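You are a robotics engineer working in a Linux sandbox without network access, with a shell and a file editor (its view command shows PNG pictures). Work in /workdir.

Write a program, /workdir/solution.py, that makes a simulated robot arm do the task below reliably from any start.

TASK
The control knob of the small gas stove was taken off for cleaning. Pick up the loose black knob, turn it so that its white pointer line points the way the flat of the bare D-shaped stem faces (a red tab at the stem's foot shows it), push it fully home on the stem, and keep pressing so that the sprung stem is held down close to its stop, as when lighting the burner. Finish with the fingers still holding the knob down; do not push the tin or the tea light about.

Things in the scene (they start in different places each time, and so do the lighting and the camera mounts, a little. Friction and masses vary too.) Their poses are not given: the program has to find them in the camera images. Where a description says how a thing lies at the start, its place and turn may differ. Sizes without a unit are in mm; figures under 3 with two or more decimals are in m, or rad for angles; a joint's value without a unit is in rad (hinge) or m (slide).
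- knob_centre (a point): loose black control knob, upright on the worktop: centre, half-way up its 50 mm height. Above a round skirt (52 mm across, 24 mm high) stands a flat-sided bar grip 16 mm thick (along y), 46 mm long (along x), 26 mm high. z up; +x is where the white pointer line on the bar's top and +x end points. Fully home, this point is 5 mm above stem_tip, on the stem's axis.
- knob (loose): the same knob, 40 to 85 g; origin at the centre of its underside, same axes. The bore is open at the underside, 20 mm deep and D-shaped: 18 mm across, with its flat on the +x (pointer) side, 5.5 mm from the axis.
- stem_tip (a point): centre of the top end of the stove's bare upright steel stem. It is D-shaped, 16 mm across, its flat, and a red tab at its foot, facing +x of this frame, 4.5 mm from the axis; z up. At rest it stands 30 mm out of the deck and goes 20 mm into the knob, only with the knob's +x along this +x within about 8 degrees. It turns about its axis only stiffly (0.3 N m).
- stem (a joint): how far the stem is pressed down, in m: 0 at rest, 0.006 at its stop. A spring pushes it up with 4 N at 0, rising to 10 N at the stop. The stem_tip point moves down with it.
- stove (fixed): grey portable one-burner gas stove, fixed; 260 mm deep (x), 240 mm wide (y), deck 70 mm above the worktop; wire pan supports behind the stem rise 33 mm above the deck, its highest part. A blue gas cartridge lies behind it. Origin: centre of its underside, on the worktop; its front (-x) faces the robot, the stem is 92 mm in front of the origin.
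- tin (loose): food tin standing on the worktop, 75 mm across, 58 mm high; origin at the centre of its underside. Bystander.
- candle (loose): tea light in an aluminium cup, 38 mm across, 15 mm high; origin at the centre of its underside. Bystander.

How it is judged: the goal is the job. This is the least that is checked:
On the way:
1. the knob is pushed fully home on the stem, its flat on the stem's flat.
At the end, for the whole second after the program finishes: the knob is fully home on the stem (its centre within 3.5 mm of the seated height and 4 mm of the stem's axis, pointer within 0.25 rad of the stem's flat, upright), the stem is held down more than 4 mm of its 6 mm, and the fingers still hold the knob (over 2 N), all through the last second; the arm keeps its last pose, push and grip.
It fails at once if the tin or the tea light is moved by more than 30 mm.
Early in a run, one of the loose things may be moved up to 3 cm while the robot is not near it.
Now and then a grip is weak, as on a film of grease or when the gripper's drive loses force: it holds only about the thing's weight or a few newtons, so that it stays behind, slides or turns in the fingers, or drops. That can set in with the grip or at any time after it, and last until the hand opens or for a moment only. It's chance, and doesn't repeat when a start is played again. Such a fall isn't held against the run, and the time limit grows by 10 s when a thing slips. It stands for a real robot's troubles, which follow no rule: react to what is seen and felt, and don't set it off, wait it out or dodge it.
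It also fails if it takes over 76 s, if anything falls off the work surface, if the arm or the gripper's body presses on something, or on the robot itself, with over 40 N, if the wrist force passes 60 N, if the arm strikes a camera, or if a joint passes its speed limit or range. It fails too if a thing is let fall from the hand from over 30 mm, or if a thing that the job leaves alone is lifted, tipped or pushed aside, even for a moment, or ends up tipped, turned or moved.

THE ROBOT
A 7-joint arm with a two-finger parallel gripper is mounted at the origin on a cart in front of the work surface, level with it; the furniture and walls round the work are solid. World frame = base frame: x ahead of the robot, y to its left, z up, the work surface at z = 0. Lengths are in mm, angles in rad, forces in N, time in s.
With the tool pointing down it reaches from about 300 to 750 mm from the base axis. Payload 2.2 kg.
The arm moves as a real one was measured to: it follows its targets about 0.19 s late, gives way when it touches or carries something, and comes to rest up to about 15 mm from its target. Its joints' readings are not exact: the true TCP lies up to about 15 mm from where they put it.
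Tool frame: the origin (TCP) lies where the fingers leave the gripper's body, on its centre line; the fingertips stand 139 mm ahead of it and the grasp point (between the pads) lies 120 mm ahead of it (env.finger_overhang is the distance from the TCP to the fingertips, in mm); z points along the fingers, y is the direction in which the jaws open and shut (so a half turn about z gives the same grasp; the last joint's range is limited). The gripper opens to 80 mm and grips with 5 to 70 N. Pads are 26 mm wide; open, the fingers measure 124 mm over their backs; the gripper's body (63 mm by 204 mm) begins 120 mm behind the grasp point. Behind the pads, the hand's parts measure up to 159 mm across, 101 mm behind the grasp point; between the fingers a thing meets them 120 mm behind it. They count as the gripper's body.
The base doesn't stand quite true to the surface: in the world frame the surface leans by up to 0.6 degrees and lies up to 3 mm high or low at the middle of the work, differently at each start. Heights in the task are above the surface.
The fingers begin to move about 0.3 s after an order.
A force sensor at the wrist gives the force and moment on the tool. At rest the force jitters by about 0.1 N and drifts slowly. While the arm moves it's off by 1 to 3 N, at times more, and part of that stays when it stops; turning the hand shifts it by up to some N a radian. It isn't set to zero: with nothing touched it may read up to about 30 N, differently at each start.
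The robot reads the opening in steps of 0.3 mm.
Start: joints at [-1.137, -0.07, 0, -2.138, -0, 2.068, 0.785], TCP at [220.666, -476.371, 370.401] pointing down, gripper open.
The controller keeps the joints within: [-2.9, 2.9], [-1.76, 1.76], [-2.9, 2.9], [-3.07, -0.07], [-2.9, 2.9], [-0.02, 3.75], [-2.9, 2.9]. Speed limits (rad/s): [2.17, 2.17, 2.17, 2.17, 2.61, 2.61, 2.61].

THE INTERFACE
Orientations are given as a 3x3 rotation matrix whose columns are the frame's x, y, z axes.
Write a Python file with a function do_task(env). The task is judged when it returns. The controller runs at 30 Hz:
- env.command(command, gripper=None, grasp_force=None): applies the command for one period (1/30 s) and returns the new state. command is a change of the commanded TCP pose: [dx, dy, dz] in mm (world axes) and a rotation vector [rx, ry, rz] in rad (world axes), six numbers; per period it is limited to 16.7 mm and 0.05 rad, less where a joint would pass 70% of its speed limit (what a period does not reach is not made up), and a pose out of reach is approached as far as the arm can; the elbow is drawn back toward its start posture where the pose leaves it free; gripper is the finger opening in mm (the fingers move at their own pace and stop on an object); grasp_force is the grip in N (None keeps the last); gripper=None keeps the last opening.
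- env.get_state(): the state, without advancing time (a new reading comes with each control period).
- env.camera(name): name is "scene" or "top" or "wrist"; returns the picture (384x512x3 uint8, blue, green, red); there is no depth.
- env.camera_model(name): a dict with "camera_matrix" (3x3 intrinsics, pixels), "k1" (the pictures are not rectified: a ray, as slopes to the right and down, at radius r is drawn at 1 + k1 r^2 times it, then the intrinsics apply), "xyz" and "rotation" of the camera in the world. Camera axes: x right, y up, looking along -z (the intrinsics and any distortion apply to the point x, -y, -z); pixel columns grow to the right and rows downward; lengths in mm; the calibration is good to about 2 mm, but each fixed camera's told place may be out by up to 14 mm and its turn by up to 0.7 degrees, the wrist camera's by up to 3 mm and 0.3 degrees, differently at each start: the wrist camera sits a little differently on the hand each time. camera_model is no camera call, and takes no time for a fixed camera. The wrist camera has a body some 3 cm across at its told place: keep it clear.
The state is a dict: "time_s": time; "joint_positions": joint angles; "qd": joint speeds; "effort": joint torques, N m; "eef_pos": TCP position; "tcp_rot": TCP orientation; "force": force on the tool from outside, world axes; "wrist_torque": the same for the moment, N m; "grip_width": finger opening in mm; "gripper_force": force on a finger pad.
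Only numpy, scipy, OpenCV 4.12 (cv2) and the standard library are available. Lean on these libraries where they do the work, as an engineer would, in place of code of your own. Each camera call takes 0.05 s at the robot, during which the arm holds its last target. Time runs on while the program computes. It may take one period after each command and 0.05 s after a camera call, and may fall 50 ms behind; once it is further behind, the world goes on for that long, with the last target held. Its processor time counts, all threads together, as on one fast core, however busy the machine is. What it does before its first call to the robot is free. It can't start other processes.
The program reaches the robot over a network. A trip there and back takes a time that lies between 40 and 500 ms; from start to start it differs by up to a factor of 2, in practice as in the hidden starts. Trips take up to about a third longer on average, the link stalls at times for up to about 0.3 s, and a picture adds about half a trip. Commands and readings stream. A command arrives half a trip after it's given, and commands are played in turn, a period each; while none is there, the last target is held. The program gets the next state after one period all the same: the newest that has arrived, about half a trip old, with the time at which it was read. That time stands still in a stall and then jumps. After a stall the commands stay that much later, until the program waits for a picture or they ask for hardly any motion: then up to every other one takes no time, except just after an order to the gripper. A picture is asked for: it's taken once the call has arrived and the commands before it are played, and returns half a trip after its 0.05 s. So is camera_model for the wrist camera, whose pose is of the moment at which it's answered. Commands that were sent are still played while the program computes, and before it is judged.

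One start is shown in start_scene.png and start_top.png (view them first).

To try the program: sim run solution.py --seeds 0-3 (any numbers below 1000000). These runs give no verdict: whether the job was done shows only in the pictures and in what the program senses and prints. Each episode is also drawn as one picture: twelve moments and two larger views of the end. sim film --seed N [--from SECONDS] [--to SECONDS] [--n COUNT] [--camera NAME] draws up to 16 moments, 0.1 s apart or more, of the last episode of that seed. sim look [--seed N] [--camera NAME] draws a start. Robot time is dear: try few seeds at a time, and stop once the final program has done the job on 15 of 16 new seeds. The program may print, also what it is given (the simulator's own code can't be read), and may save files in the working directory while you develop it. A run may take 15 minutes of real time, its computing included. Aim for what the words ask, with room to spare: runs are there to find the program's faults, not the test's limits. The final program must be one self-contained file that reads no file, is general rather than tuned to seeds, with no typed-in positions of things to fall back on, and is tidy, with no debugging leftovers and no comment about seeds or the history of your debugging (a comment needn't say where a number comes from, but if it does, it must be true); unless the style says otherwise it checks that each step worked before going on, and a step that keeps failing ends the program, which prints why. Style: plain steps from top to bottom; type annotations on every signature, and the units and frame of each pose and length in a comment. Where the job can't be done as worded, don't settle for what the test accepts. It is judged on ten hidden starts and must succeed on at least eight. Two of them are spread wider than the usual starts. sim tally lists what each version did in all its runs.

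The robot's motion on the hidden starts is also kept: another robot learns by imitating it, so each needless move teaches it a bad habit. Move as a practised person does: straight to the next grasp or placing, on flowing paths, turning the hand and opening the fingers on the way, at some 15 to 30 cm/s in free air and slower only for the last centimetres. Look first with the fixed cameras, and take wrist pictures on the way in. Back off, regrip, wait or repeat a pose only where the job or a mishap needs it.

View /workdir/start_scene.png

View /workdir/start_top.png

```bash
cd /workdir; ls -la; sim --help; sim run --help; sim look --help; sim film --help; nproc; python3 -V
```

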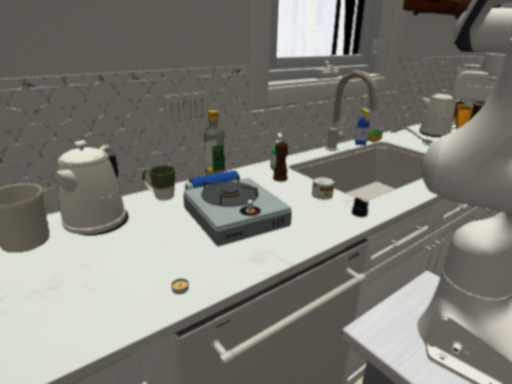

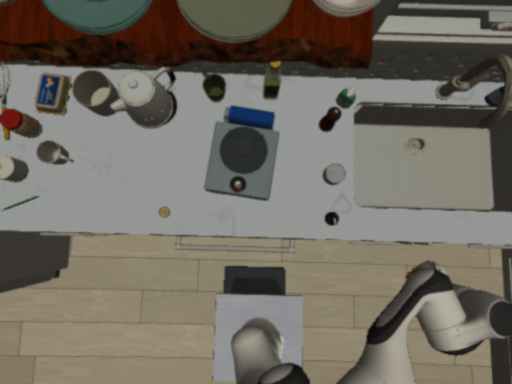

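```text
total 500
drwxr-xr-x  3 agent agent   4096 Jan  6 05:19 .
drwxr-xr-x 23 root  root    4096 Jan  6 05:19 ..
drwxr-xr-x  2 agent agent   4096 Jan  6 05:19 pics
-rw-r--r--  1 agent agent 255265 Jan  1  1970 start_scene.png
-rw-r--r--  1 agent agent 241380 Jan  1  1970 start_top.png
usage: sim [-h] {run,look,film,tally} ...

positional arguments:
  {run,look,film,tally}

options:
  -h, --help            show this help message and exit
usage: sim run [-h] [--seeds SEEDS] [--film] program

positional arguments:
  program

options:
  -h, --help     show this help message and exit
  --seeds SEEDS
  --film
usage: sim look [-h] [--seed SEED] [--camera CAMERA]

options:
  -h, --help       show this help message and exit
  --seed SEED
  --camera CAMERA
usage: sim film [-h] [--seed SEED] [--from START] [--to STOP] [--n N]
                [--camera CAMERA]

options:
  -h, --help       show this help message and exit
  --seed SEED
  --from START
  --to STOP
  --n N
  --camera CAMERA
4
Python 3.13.15
```

```bash
cd /workdir; for s in 0 1 2 3 4 5; do sim look --seed $s --camera top; done; sim look --seed 0 --camera wrist; sim look --seed 1; ls -la pics .
```

```text
picture: /workdir/pics/look_1.png
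picture: /workdir/pics/look_2.png
picture: /workdir/pics/look_3.png
picture: /workdir/pics/look_4.png
picture: /workdir/pics/look_5.png
picture: /workdir/pics/look_6.png
picture: /workdir/pics/look_7.png
picture: /workdir/pics/look_8.png
.:
total 500
drwxr-xr-x  3 agent agent   4096 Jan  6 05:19 .
drwxr-xr-x 23 root  root    4096 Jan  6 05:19 ..
drwxr-xr-x  2 agent agent   4096 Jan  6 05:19 pics
-rw-r--r--  1 agent agent 255265 Jan  1  1970 start_scene.png
-rw-r--r--  1 agent agent 241380 Jan  1  1970 start_top.png

pics:
total 1988
drwxr-xr-x 2 agent agent   4096 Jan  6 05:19 .
drwxr-xr-x 3 agent agent   4096 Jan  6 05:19 ..
-rw-r--r-- 1 agent agent 237175 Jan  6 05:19 look_1.png
-rw-r--r-- 1 agent agent 238619 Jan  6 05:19 look_2.png
-rw-r--r-- 1 agent agent 242472 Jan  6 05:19 look_3.png
-rw-r--r-- 1 agent agent 238334 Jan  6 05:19 look_4.png
-rw-r--r-- 1 agent agent 240625 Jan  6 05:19 look_5.png
-rw-r--r-- 1 agent agent 240759 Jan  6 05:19 look_6.png
-rw-r--r-- 1 agent agent 322245 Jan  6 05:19 look_7.png
-rw-r--r-- 1 agent agent 252934 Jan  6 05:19 look_8.png
```

```bash
cd /workdir; python3 -c "
import cv2,numpy as np
im=[cv2.imread(f'pics/look_{i}.png') for i in range(1,9)]
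print([i.shape for i in im])
cv2.imwrite('m.png',np.vstack([np.hstack(im[:3]),np.hstack(im[3:6]),np.hstack(im[6:]+im[:1])]))"
```

View /workdir/m.png

```text
[(384, 512, 3), (384, 512, 3), (384, 512, 3), (384, 512, 3), (384, 512, 3), (384, 512, 3), (384, 512, 3), (384, 512, 3)]
```

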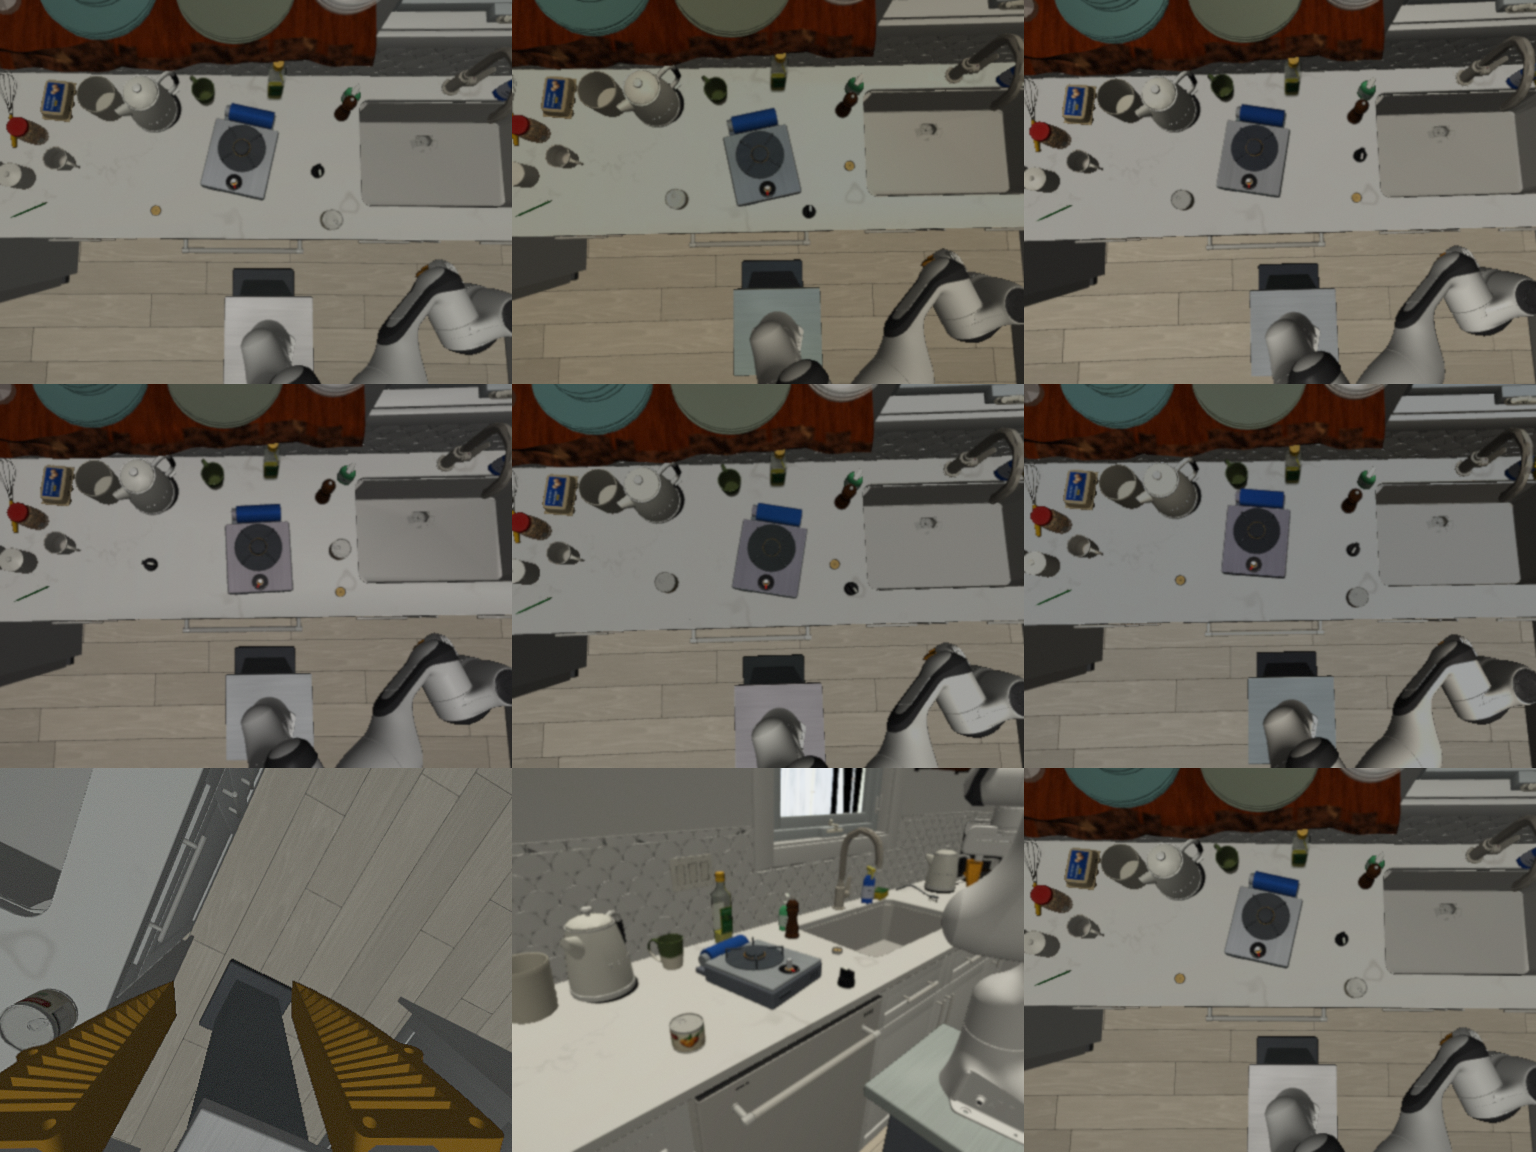

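```bash
cd /workdir; mkdir -p dev; cat > p0.py <<'E'
import numpy as np, cv2, pickle, time
def do_task(env):
    np.set_printoptions(precision=4,suppress=True)
    s=env.get_state(); print(s)
    d={}
    for n in ['top','scene','wrist']:
        m=env.camera_model(n); print(n,m, env.get_state()['time_s'])
        d[n]=(env.camera(n),m); print(env.get_state()['time_s'])
    for i in range(10):
        s=env.command([0]*6); print(s['time_s'],s['eef_pos'],s['force'])
    print([a for a in dir(env) if not a.startswith('_')])
    pickle.dump((d,s),open('dev/p0_%d.pkl'%int(abs(d['top'][1]['xyz'][0]*1000)),'wb'))
E
sim run p0.py --seeds 0-1; ls dev pics
```

```text
seed 0: ran (2.93 s)
  peaks (forces smoothed over 0.04 s; joint_speed as a share of its limit): {'wrist_N': 0.06, 'joint_speed': 0.0}
  printed:
    {'time_s': 0.0, 'joint_positions': array([-1.137 , -0.0712,  0.0001, -2.1372, -0.    ,  2.068 ,  0.785 ]), 'qd': array([-0.0013, -0.0005, -0.001 , -0.0003,  0.0005,  0.0014, -0.    ]), 'effort': array([ -0.0928, -27.4195,  -0.1271,  22.3898,   0.56  ,   2.3076,
            -0.0081]), 'eef_pos': array([ 220.8129, -476.5633,  371.3366]), 'tcp_rot': array([[ 0.4204, -0.9074,  0.0008],
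           [-0.9073, -0.4204, -0.0018],
           [ 0.0019,  0.    , -1.    ]]), 'force': array([  4.3498,   8.3411, -13.9701]), 'wrist_torque': array([ 0.2465, -0.0168,  0.065 ]), 'gripper_force': 0.0, 'grip_width': 80.343}
    top {'camera_matrix': array([[369.8383,   0.    , 255.0014],
           [  0.    , 369.8383, 185.2442],
           [  0.    ,   0.    ,   1.    ]]), 'k1': 0.02965889553062121, 'xyz': array([ 397.588 ,   45.8079, 1397.2174]), 'rotation': array([[-0.003 ,  0.9929, -0.1193],
           [-1.    , -0.0035, -0.0039],
           [-0.0043,  0.1193,  0.9928]])} 0.0
    0.225
    scene {'camera_matrix': array([[356.9191,   0.    , 259.517 ],
           [  0.    , 356.9191, 193.891 ],
           [  0.    ,   0.    ,   1.    ]]), 'k1': -0.02187492970368071, 'xyz': array([-150.4866,  605.4847,  518.2789]), 'rotation': array([[-0.6752,  0.3053, -0.6715],
           [-0.737 , -0.3164,  0.5973],
           [-0.0302,  0.8982,  0.4386]])} 0.225
    0.55
    wrist {'camera_matrix': array([[286.2871,   0.    , 250.6457],
           [  0.    , 286.2871, 189.0111],
           [  0.    ,   0.    ,   1.    ]]), 'k1': 0.014439604466155127, 'xyz': array([ 242.0544, -551.6546,  417.7164]), 'rotation': array([[-0.9073,  0.4061,  0.1095],
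           [-0.4206, -0.8765, -0.2343],
           [ 0.0008, -0.2587,  0.966 ]])} 0.775
    1.0833
    1.1167 [ 220.816  -476.5629  371.3206] [  4.3155   8.4145 -14.0335]
    1.15 [ 220.8124 -476.5644  371.3265] [  4.3888   8.3137 -14.0542]
    1.2 [ 220.8096 -476.5699  371.306 ] [  4.4304   8.3725 -14.1106]
    1.2417 [ 220.7873 -476.581   371.3355] [  4.3284   8.3463 -14.0351]
    1.275 [ 220.8108 -476.5715  371.3313] [  4.4021   8.2778 -13.9936]
    1.3083 [ 220.8124 -476.5641  371.3192] [  4.3568   8.3315 -13.9258]
    1.3167 [ 220.7998 -476.5834  371.3364] [  4.3497   8.2761 -14.1035]
    1.35 [ 220.8156 -476.5654  371.3218] [  4.4265   8.2105 -13.966 ]
    1.4 [ 220.8023 -476.5815  371.3152] [  4.4065   8.3581 -14.073 ]
    1.4417 [ 220.8251 -476.5656  371.315 ] [  4.2886   8.2847 -14.1288]
    ['PlanningError', 'camera', 'camera_model', 'command', 'finger_overhang', 'get_state']
seed 1: ran (3.01 s)
  peaks (forces smoothed over 0.04 s; joint_speed as a share of its limit): {'wrist_N': 0.07, 'joint_speed': 0.0}
  printed:
    {'time_s': 0.0, 'joint_positions': array([-1.137 , -0.0711,  0.    , -2.1372,  0.    ,  2.068 ,  0.785 ]), 'qd': array([-0.0011,  0.0001,  0.0014,  0.0012,  0.0011,  0.0009,  0.0006]), 'effort': array([  0.1978, -27.4527,   0.1887,  22.4007,   0.586 ,   2.3109,
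            -0.01  ]), 'eef_pos': array([ 220.7836, -476.5818,  371.3212]), 'tcp_rot': array([[ 0.4204, -0.9074,  0.0008],
           [-0.9074, -0.4204, -0.0018],
           [ 0.002 , -0.    , -1.    ]]), 'force': array([ 1.2368, -7.9655, -3.6028]), 'wrist_torque': array([ 0.0183, -0.0031, -0.0015]), 'gripper_force': 0.0, 'grip_width': 80.343}
    top {'camera_matrix': array([[369.8383,   0.    , 255.0014],
           [  0.    , 369.8383, 185.2442],
           [  0.    ,   0.    ,   1.    ]]), 'k1': 0.02965889553062121, 'xyz': array([ 398.6876,   46.6716, 1384.6925]), 'rotation': array([[-0.0189,  0.996 , -0.0875],
           [-0.9998, -0.0189,  0.0019],
           [ 0.0002,  0.0875,  0.9962]])} 0.0
    0.2333
    scene {'camera_matrix': array([[356.9191,   0.    , 259.517 ],
           [  0.    , 356.9191, 193.891 ],
           [  0.    ,   0.    ,   1.    ]]), 'k1': -0.02187492970368071, 'xyz': array([-126.7241,  629.3606,  512.3956]), 'rotation': array([[-0.642 ,  0.3347, -0.6898],
           [-0.7667, -0.2832,  0.5762],
           [-0.0025,  0.8988,  0.4384]])} 0.2333
    0.5667
    wrist {'camera_matrix': array([[286.2871,   0.    , 250.6457],
           [  0.    , 286.2871, 189.0111],
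           [  0.    ,   0.    ,   1.    ]]), 'k1': 0.014439604466155127, 'xyz': array([ 242.0215, -551.6685,  417.7196]), 'rotation': array([[-0.9073,  0.406 ,  0.1095],
           [-0.4205, -0.8765, -0.2343],
           [ 0.0008, -0.2587,  0.966 ]])} 0.7833
    1.1417
    1.175 [ 220.784  -476.5912  371.3543] [ 1.1419 -7.7509 -3.6367]
    1.2083 [ 220.773  -476.5766  371.3123] [ 1.2678 -7.9016 -3.7492]
    1.2417 [ 220.7727 -476.5903  371.3268] [ 1.2533 -7.9286 -3.6075]
    1.2667 [ 220.7916 -476.5784  371.3334] [ 1.1815 -7.9749 -3.451 ]
    1.3 [ 220.7687 -476.5802  371.3223] [ 1.1965 -7.9975 -3.6221]
    1.35 [ 220.7494 -476.5963  371.3429] [ 1.2447 -8.0148 -3.6463]
    1.3833 [ 220.7692 -476.5821  371.2968] [ 1.2219 -7.8211 -3.635 ]
    1.4083 [ 220.7904 -476.5817  371.3136] [ 1.2154 -7.8842 -3.6612]
    1.4417 [ 220.7717 -476.5978  371.3563] [ 1.2206 -7.892  -3.5901]
    1.4667 [ 220.777  -476.5915  371.329 ] [ 1.2977 -7.8316 -3.6074]
    ['PlanningError', 'camera', 'camera_model', 'command', 'finger_overhang', 'get_state']
seed 0 drawn, picture: /workdir/pics/film_2_0.png
seed 1 drawn, picture: /workdir/pics/film_2_1.png
2 run
dev:
p0_397587.pkl
p0_398687.pkl

pics:
film_2_0.png
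film_2_1.png
look_1.png
look_2.png
look_3.png
look_4.png
look_5.png
look_6.png
look_7.png
look_8.png
```

```bash
cd /workdir; cat > dev/c.py <<'E'
import numpy as np, cv2, pickle
np.set_printoptions(precision=3,suppress=True,linewidth=200)
def project(m,P):
    c=(np.asarray(P,float)-m['xyz'])@m['rotation']
    u=c[...,0]/-c[...,2]; v=-c[...,1]/-c[...,2]
    f=1+m['k1']*(u*u+v*v); K=m['camera_matrix']
    return np.stack([K[0,0]*u*f+K[0,2],K[1,1]*v*f+K[1,2]],-1)
def ortho(im,m,cx,cy,z,half,res):
    n=int(2*half/res); g=(np.arange(n)-(n-1)/2)*res
    X,Y=np.meshgrid(cx-g,cy-g,indexing='ij')
    uv=project(m,np.stack([X,Y,np.full_like(X,z)],-1)).astype(np.float32)
    return cv2.remap(im,uv[...,0],uv[...,1],cv2.INTER_CUBIC)
E
cd dev; python3 -c "
from c import *
import glob
o=[]
for f in sorted(glob.glob('p0_*')):
    d,s=pickle.load(open(f,'rb'))
    o.append(np.hstack([ortho(*d['top'],550,0,25,400,1),ortho(*d['scene'],550,0,25,400,1)]))
cv2.imwrite('../m.png',np.vstack(o))
"
```

View /workdir/m.png

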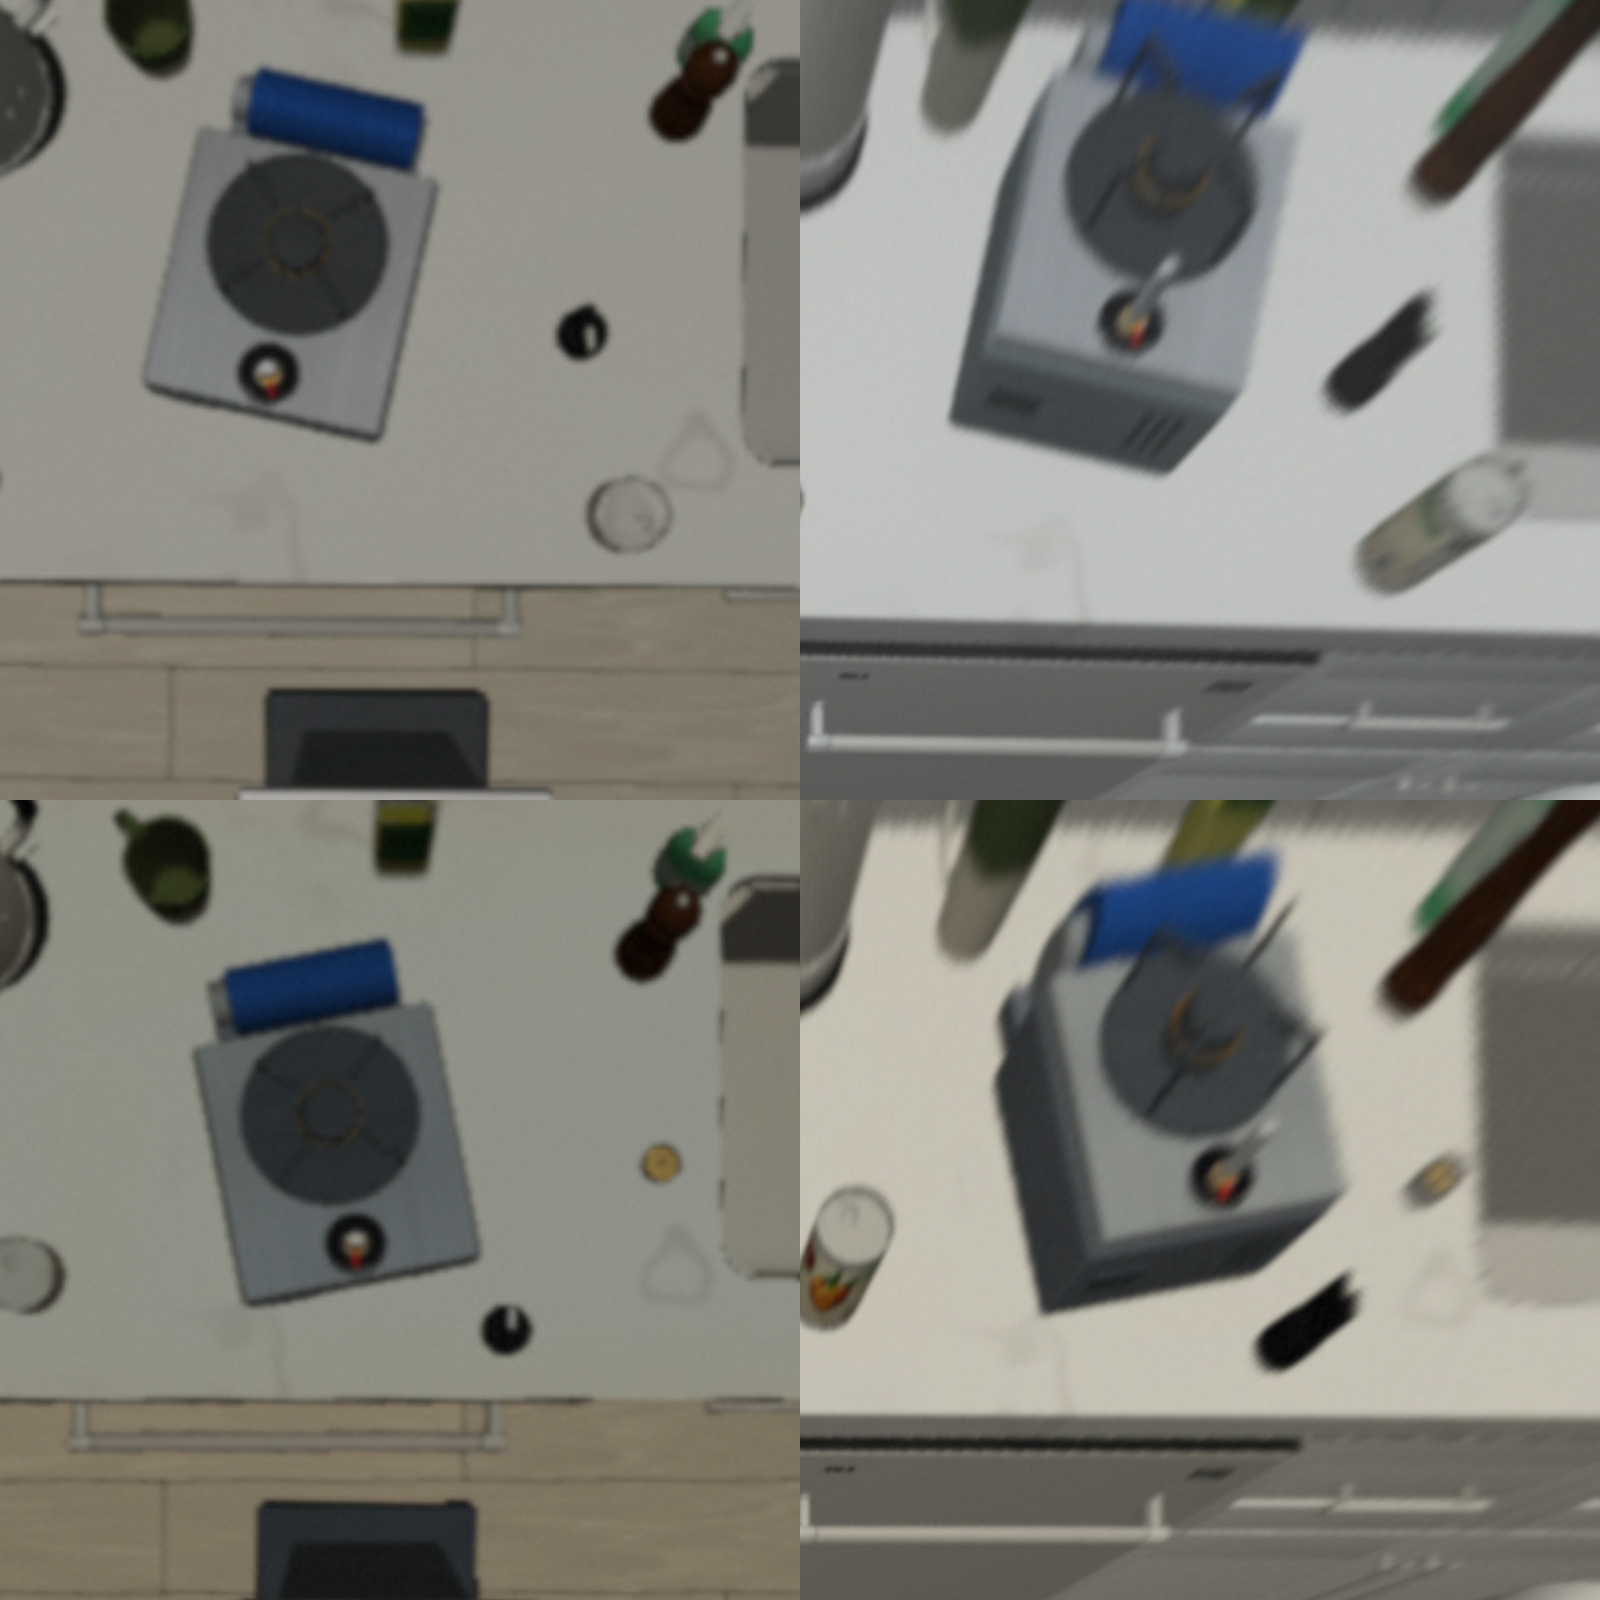

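```bash
cd /workdir; cat > p1.py <<'E'
import numpy as np, cv2, pickle, time
from scipy.spatial.transform import Rotation as Rot
def down(yaw):
    c,s=np.cos(yaw),np.sin(yaw); return np.array([[c,s,0],[s,-c,0],[0,0,-1.]])
def do_task(env):
    np.set_printoptions(precision=2,suppress=True)
    s=env.get_state(); log=[]; pics=[]
    cur=np.array([220.666,-476.371,370.401,-1.137])
    def step(p,g=None,f=None):
        nonlocal cur
        d=p-cur; s=env.command([d[0],d[1],d[2],0,0,d[3]],g,f); cur=p.copy(); log.append((cur.copy(),s)); return s
    def move(p,T,g=None,f=None):
        p=np.array(p,float); a=cur.copy(); n=int(T*30)
        for i in range(1,n+1):
            t=i/n; step(a+(p-a)*(t*t*(3-2*t)),g,f)
    def wait(T,g=None,f=None):
        for i in range(int(T*30)): s=step(cur,g,f)
        return s
    def pic(tag):
        s0=env.get_state(); im=env.camera('wrist'); s=env.get_state(); m=env.camera_model('wrist'); pics.append((tag,im,m,s,cur.copy()))
        print(tag,s0['time_s'],s['time_s'],cur,s['eef_pos']-cur[:3],Rot.from_matrix(s['tcp_rot']@down(cur[3]).T).as_rotvec()*57.3,s['force'],s['grip_width'],s['gripper_force'])
    top=(env.camera('top'),env.camera_model('top'))
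    k=np.array([617,-182]); st=np.array([571,129])
    move([*k,330,0.1],3.0,50); wait(.8); pic('k330')
    move([*k,260,0.1],.8); wait(.8); pic('k260')
    move([*k,210,0.1],.8); wait(.8); pic('k210')
    move([*k,330,0.1],1)
    move([*st,380,0.1],2); wait(.8); pic('s380')
    move([*st,310,0.1],.8); wait(.8); pic('s310')
    move([st[0]-45,st[1],290,0.1],.8); wait(.8); pic('s290o')
    move([st[0],st[1],290,0.1],.8); wait(.8); pic('s290')
    for dx in [2,2,2,-2,-2,-2]:
        move(cur+[dx,dx,0,0],.2); wait(.7)
    move([st[0]+45,st[1],290,3.14],3.2); wait(.8); pic('s290pi')
    wait(1.5,0,20); pic('closed')
    pickle.dump((log,pics,top),open('dev/p1.pkl','wb'))
E
sim run p1.py --seeds 0; cd dev; python3 -c "
from c import *
log,pics,top=pickle.load(open('p1.pkl','rb'))
im=[p[1] for p in pics]
cv2.imwrite('../m.png',np.vstack([np.hstack(im[:3]),np.hstack(im[3:6]),np.hstack(im[6:9])]))
import matplotlib
"
```

View /workdir/m.png

```text
seed 0: ran (33.66 s)
  peaks (forces smoothed over 0.04 s; joint_speed as a share of its limit): {'wrist_N': 0.92, 'joint_speed': 0.54}
  printed:
    k330 4.0417 4.4083 [ 617.  -182.   330.     0.1] [-0.5  -0.01  0.67] [-0.69 -1.02 -0.56] [ -1.77   6.   -14.34] 49.833000000000006 0.0
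    k260 6.1833 6.525 [ 617.  -182.   260.     0.1] [ 1.08 -1.15  1.11] [-0.61  0.88 -0.34] [ -1.71   5.76 -14.12] 49.833000000000006 0.0
    k210 8.3333 8.7167 [ 617.  -182.   210.     0.1] [ 0.75 -0.98  2.45] [-0.54  0.83 -0.31] [ -1.61   5.64 -13.79] 49.833000000000006 0.0
    s380 12.6833 13.05 [571.  129.  380.    0.1] [ 6.96 -1.7  -3.03] [-0.43 -0.99  0.82] [ -1.52   5.61 -14.12] 49.833000000000006 0.0
    s310 14.8833 15.2167 [571.  129.  310.    0.1] [ 2.21 -2.85  1.55] [-0.8   0.63  0.87] [ -1.75   5.48 -13.99] 49.833000000000006 0.0
    s290o 17.0333 17.4083 [526.  129.  290.    0.1] [ 6.72 -2.05 -0.05] [-1.    0.78  0.99] [ -1.53   5.59 -14.18] 49.833000000000006 0.0
    s290 19.2 19.6333 [571.  129.  290.    0.1] [-0.83 -2.83  1.36] [-0.57 -0.89  0.03] [ -1.46   5.8  -14.14] 49.833000000000006 0.0
    s290pi 29.2417 29.7917 [616.   129.   290.     3.14] [-1.09 -0.9   0.92] [ 0.36 -0.96 -0.73] [  7.66  -0.12 -14.39] 49.833000000000006 0.0
    closed 31.4667 32.0917 [616.   129.   290.     3.14] [-0.39 -2.05  0.51] [-0.5  -1.13 -0.46] [  7.96  -0.37 -14.11] 0.339 0.0
seed 0 drawn, picture: /workdir/pics/film_3_0.png
1 run
Traceback (most recent call last):
  File "<string>", line 6, in <module>
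    import matplotlib
ModuleNotFoundError: No module named 'matplotlib'
```

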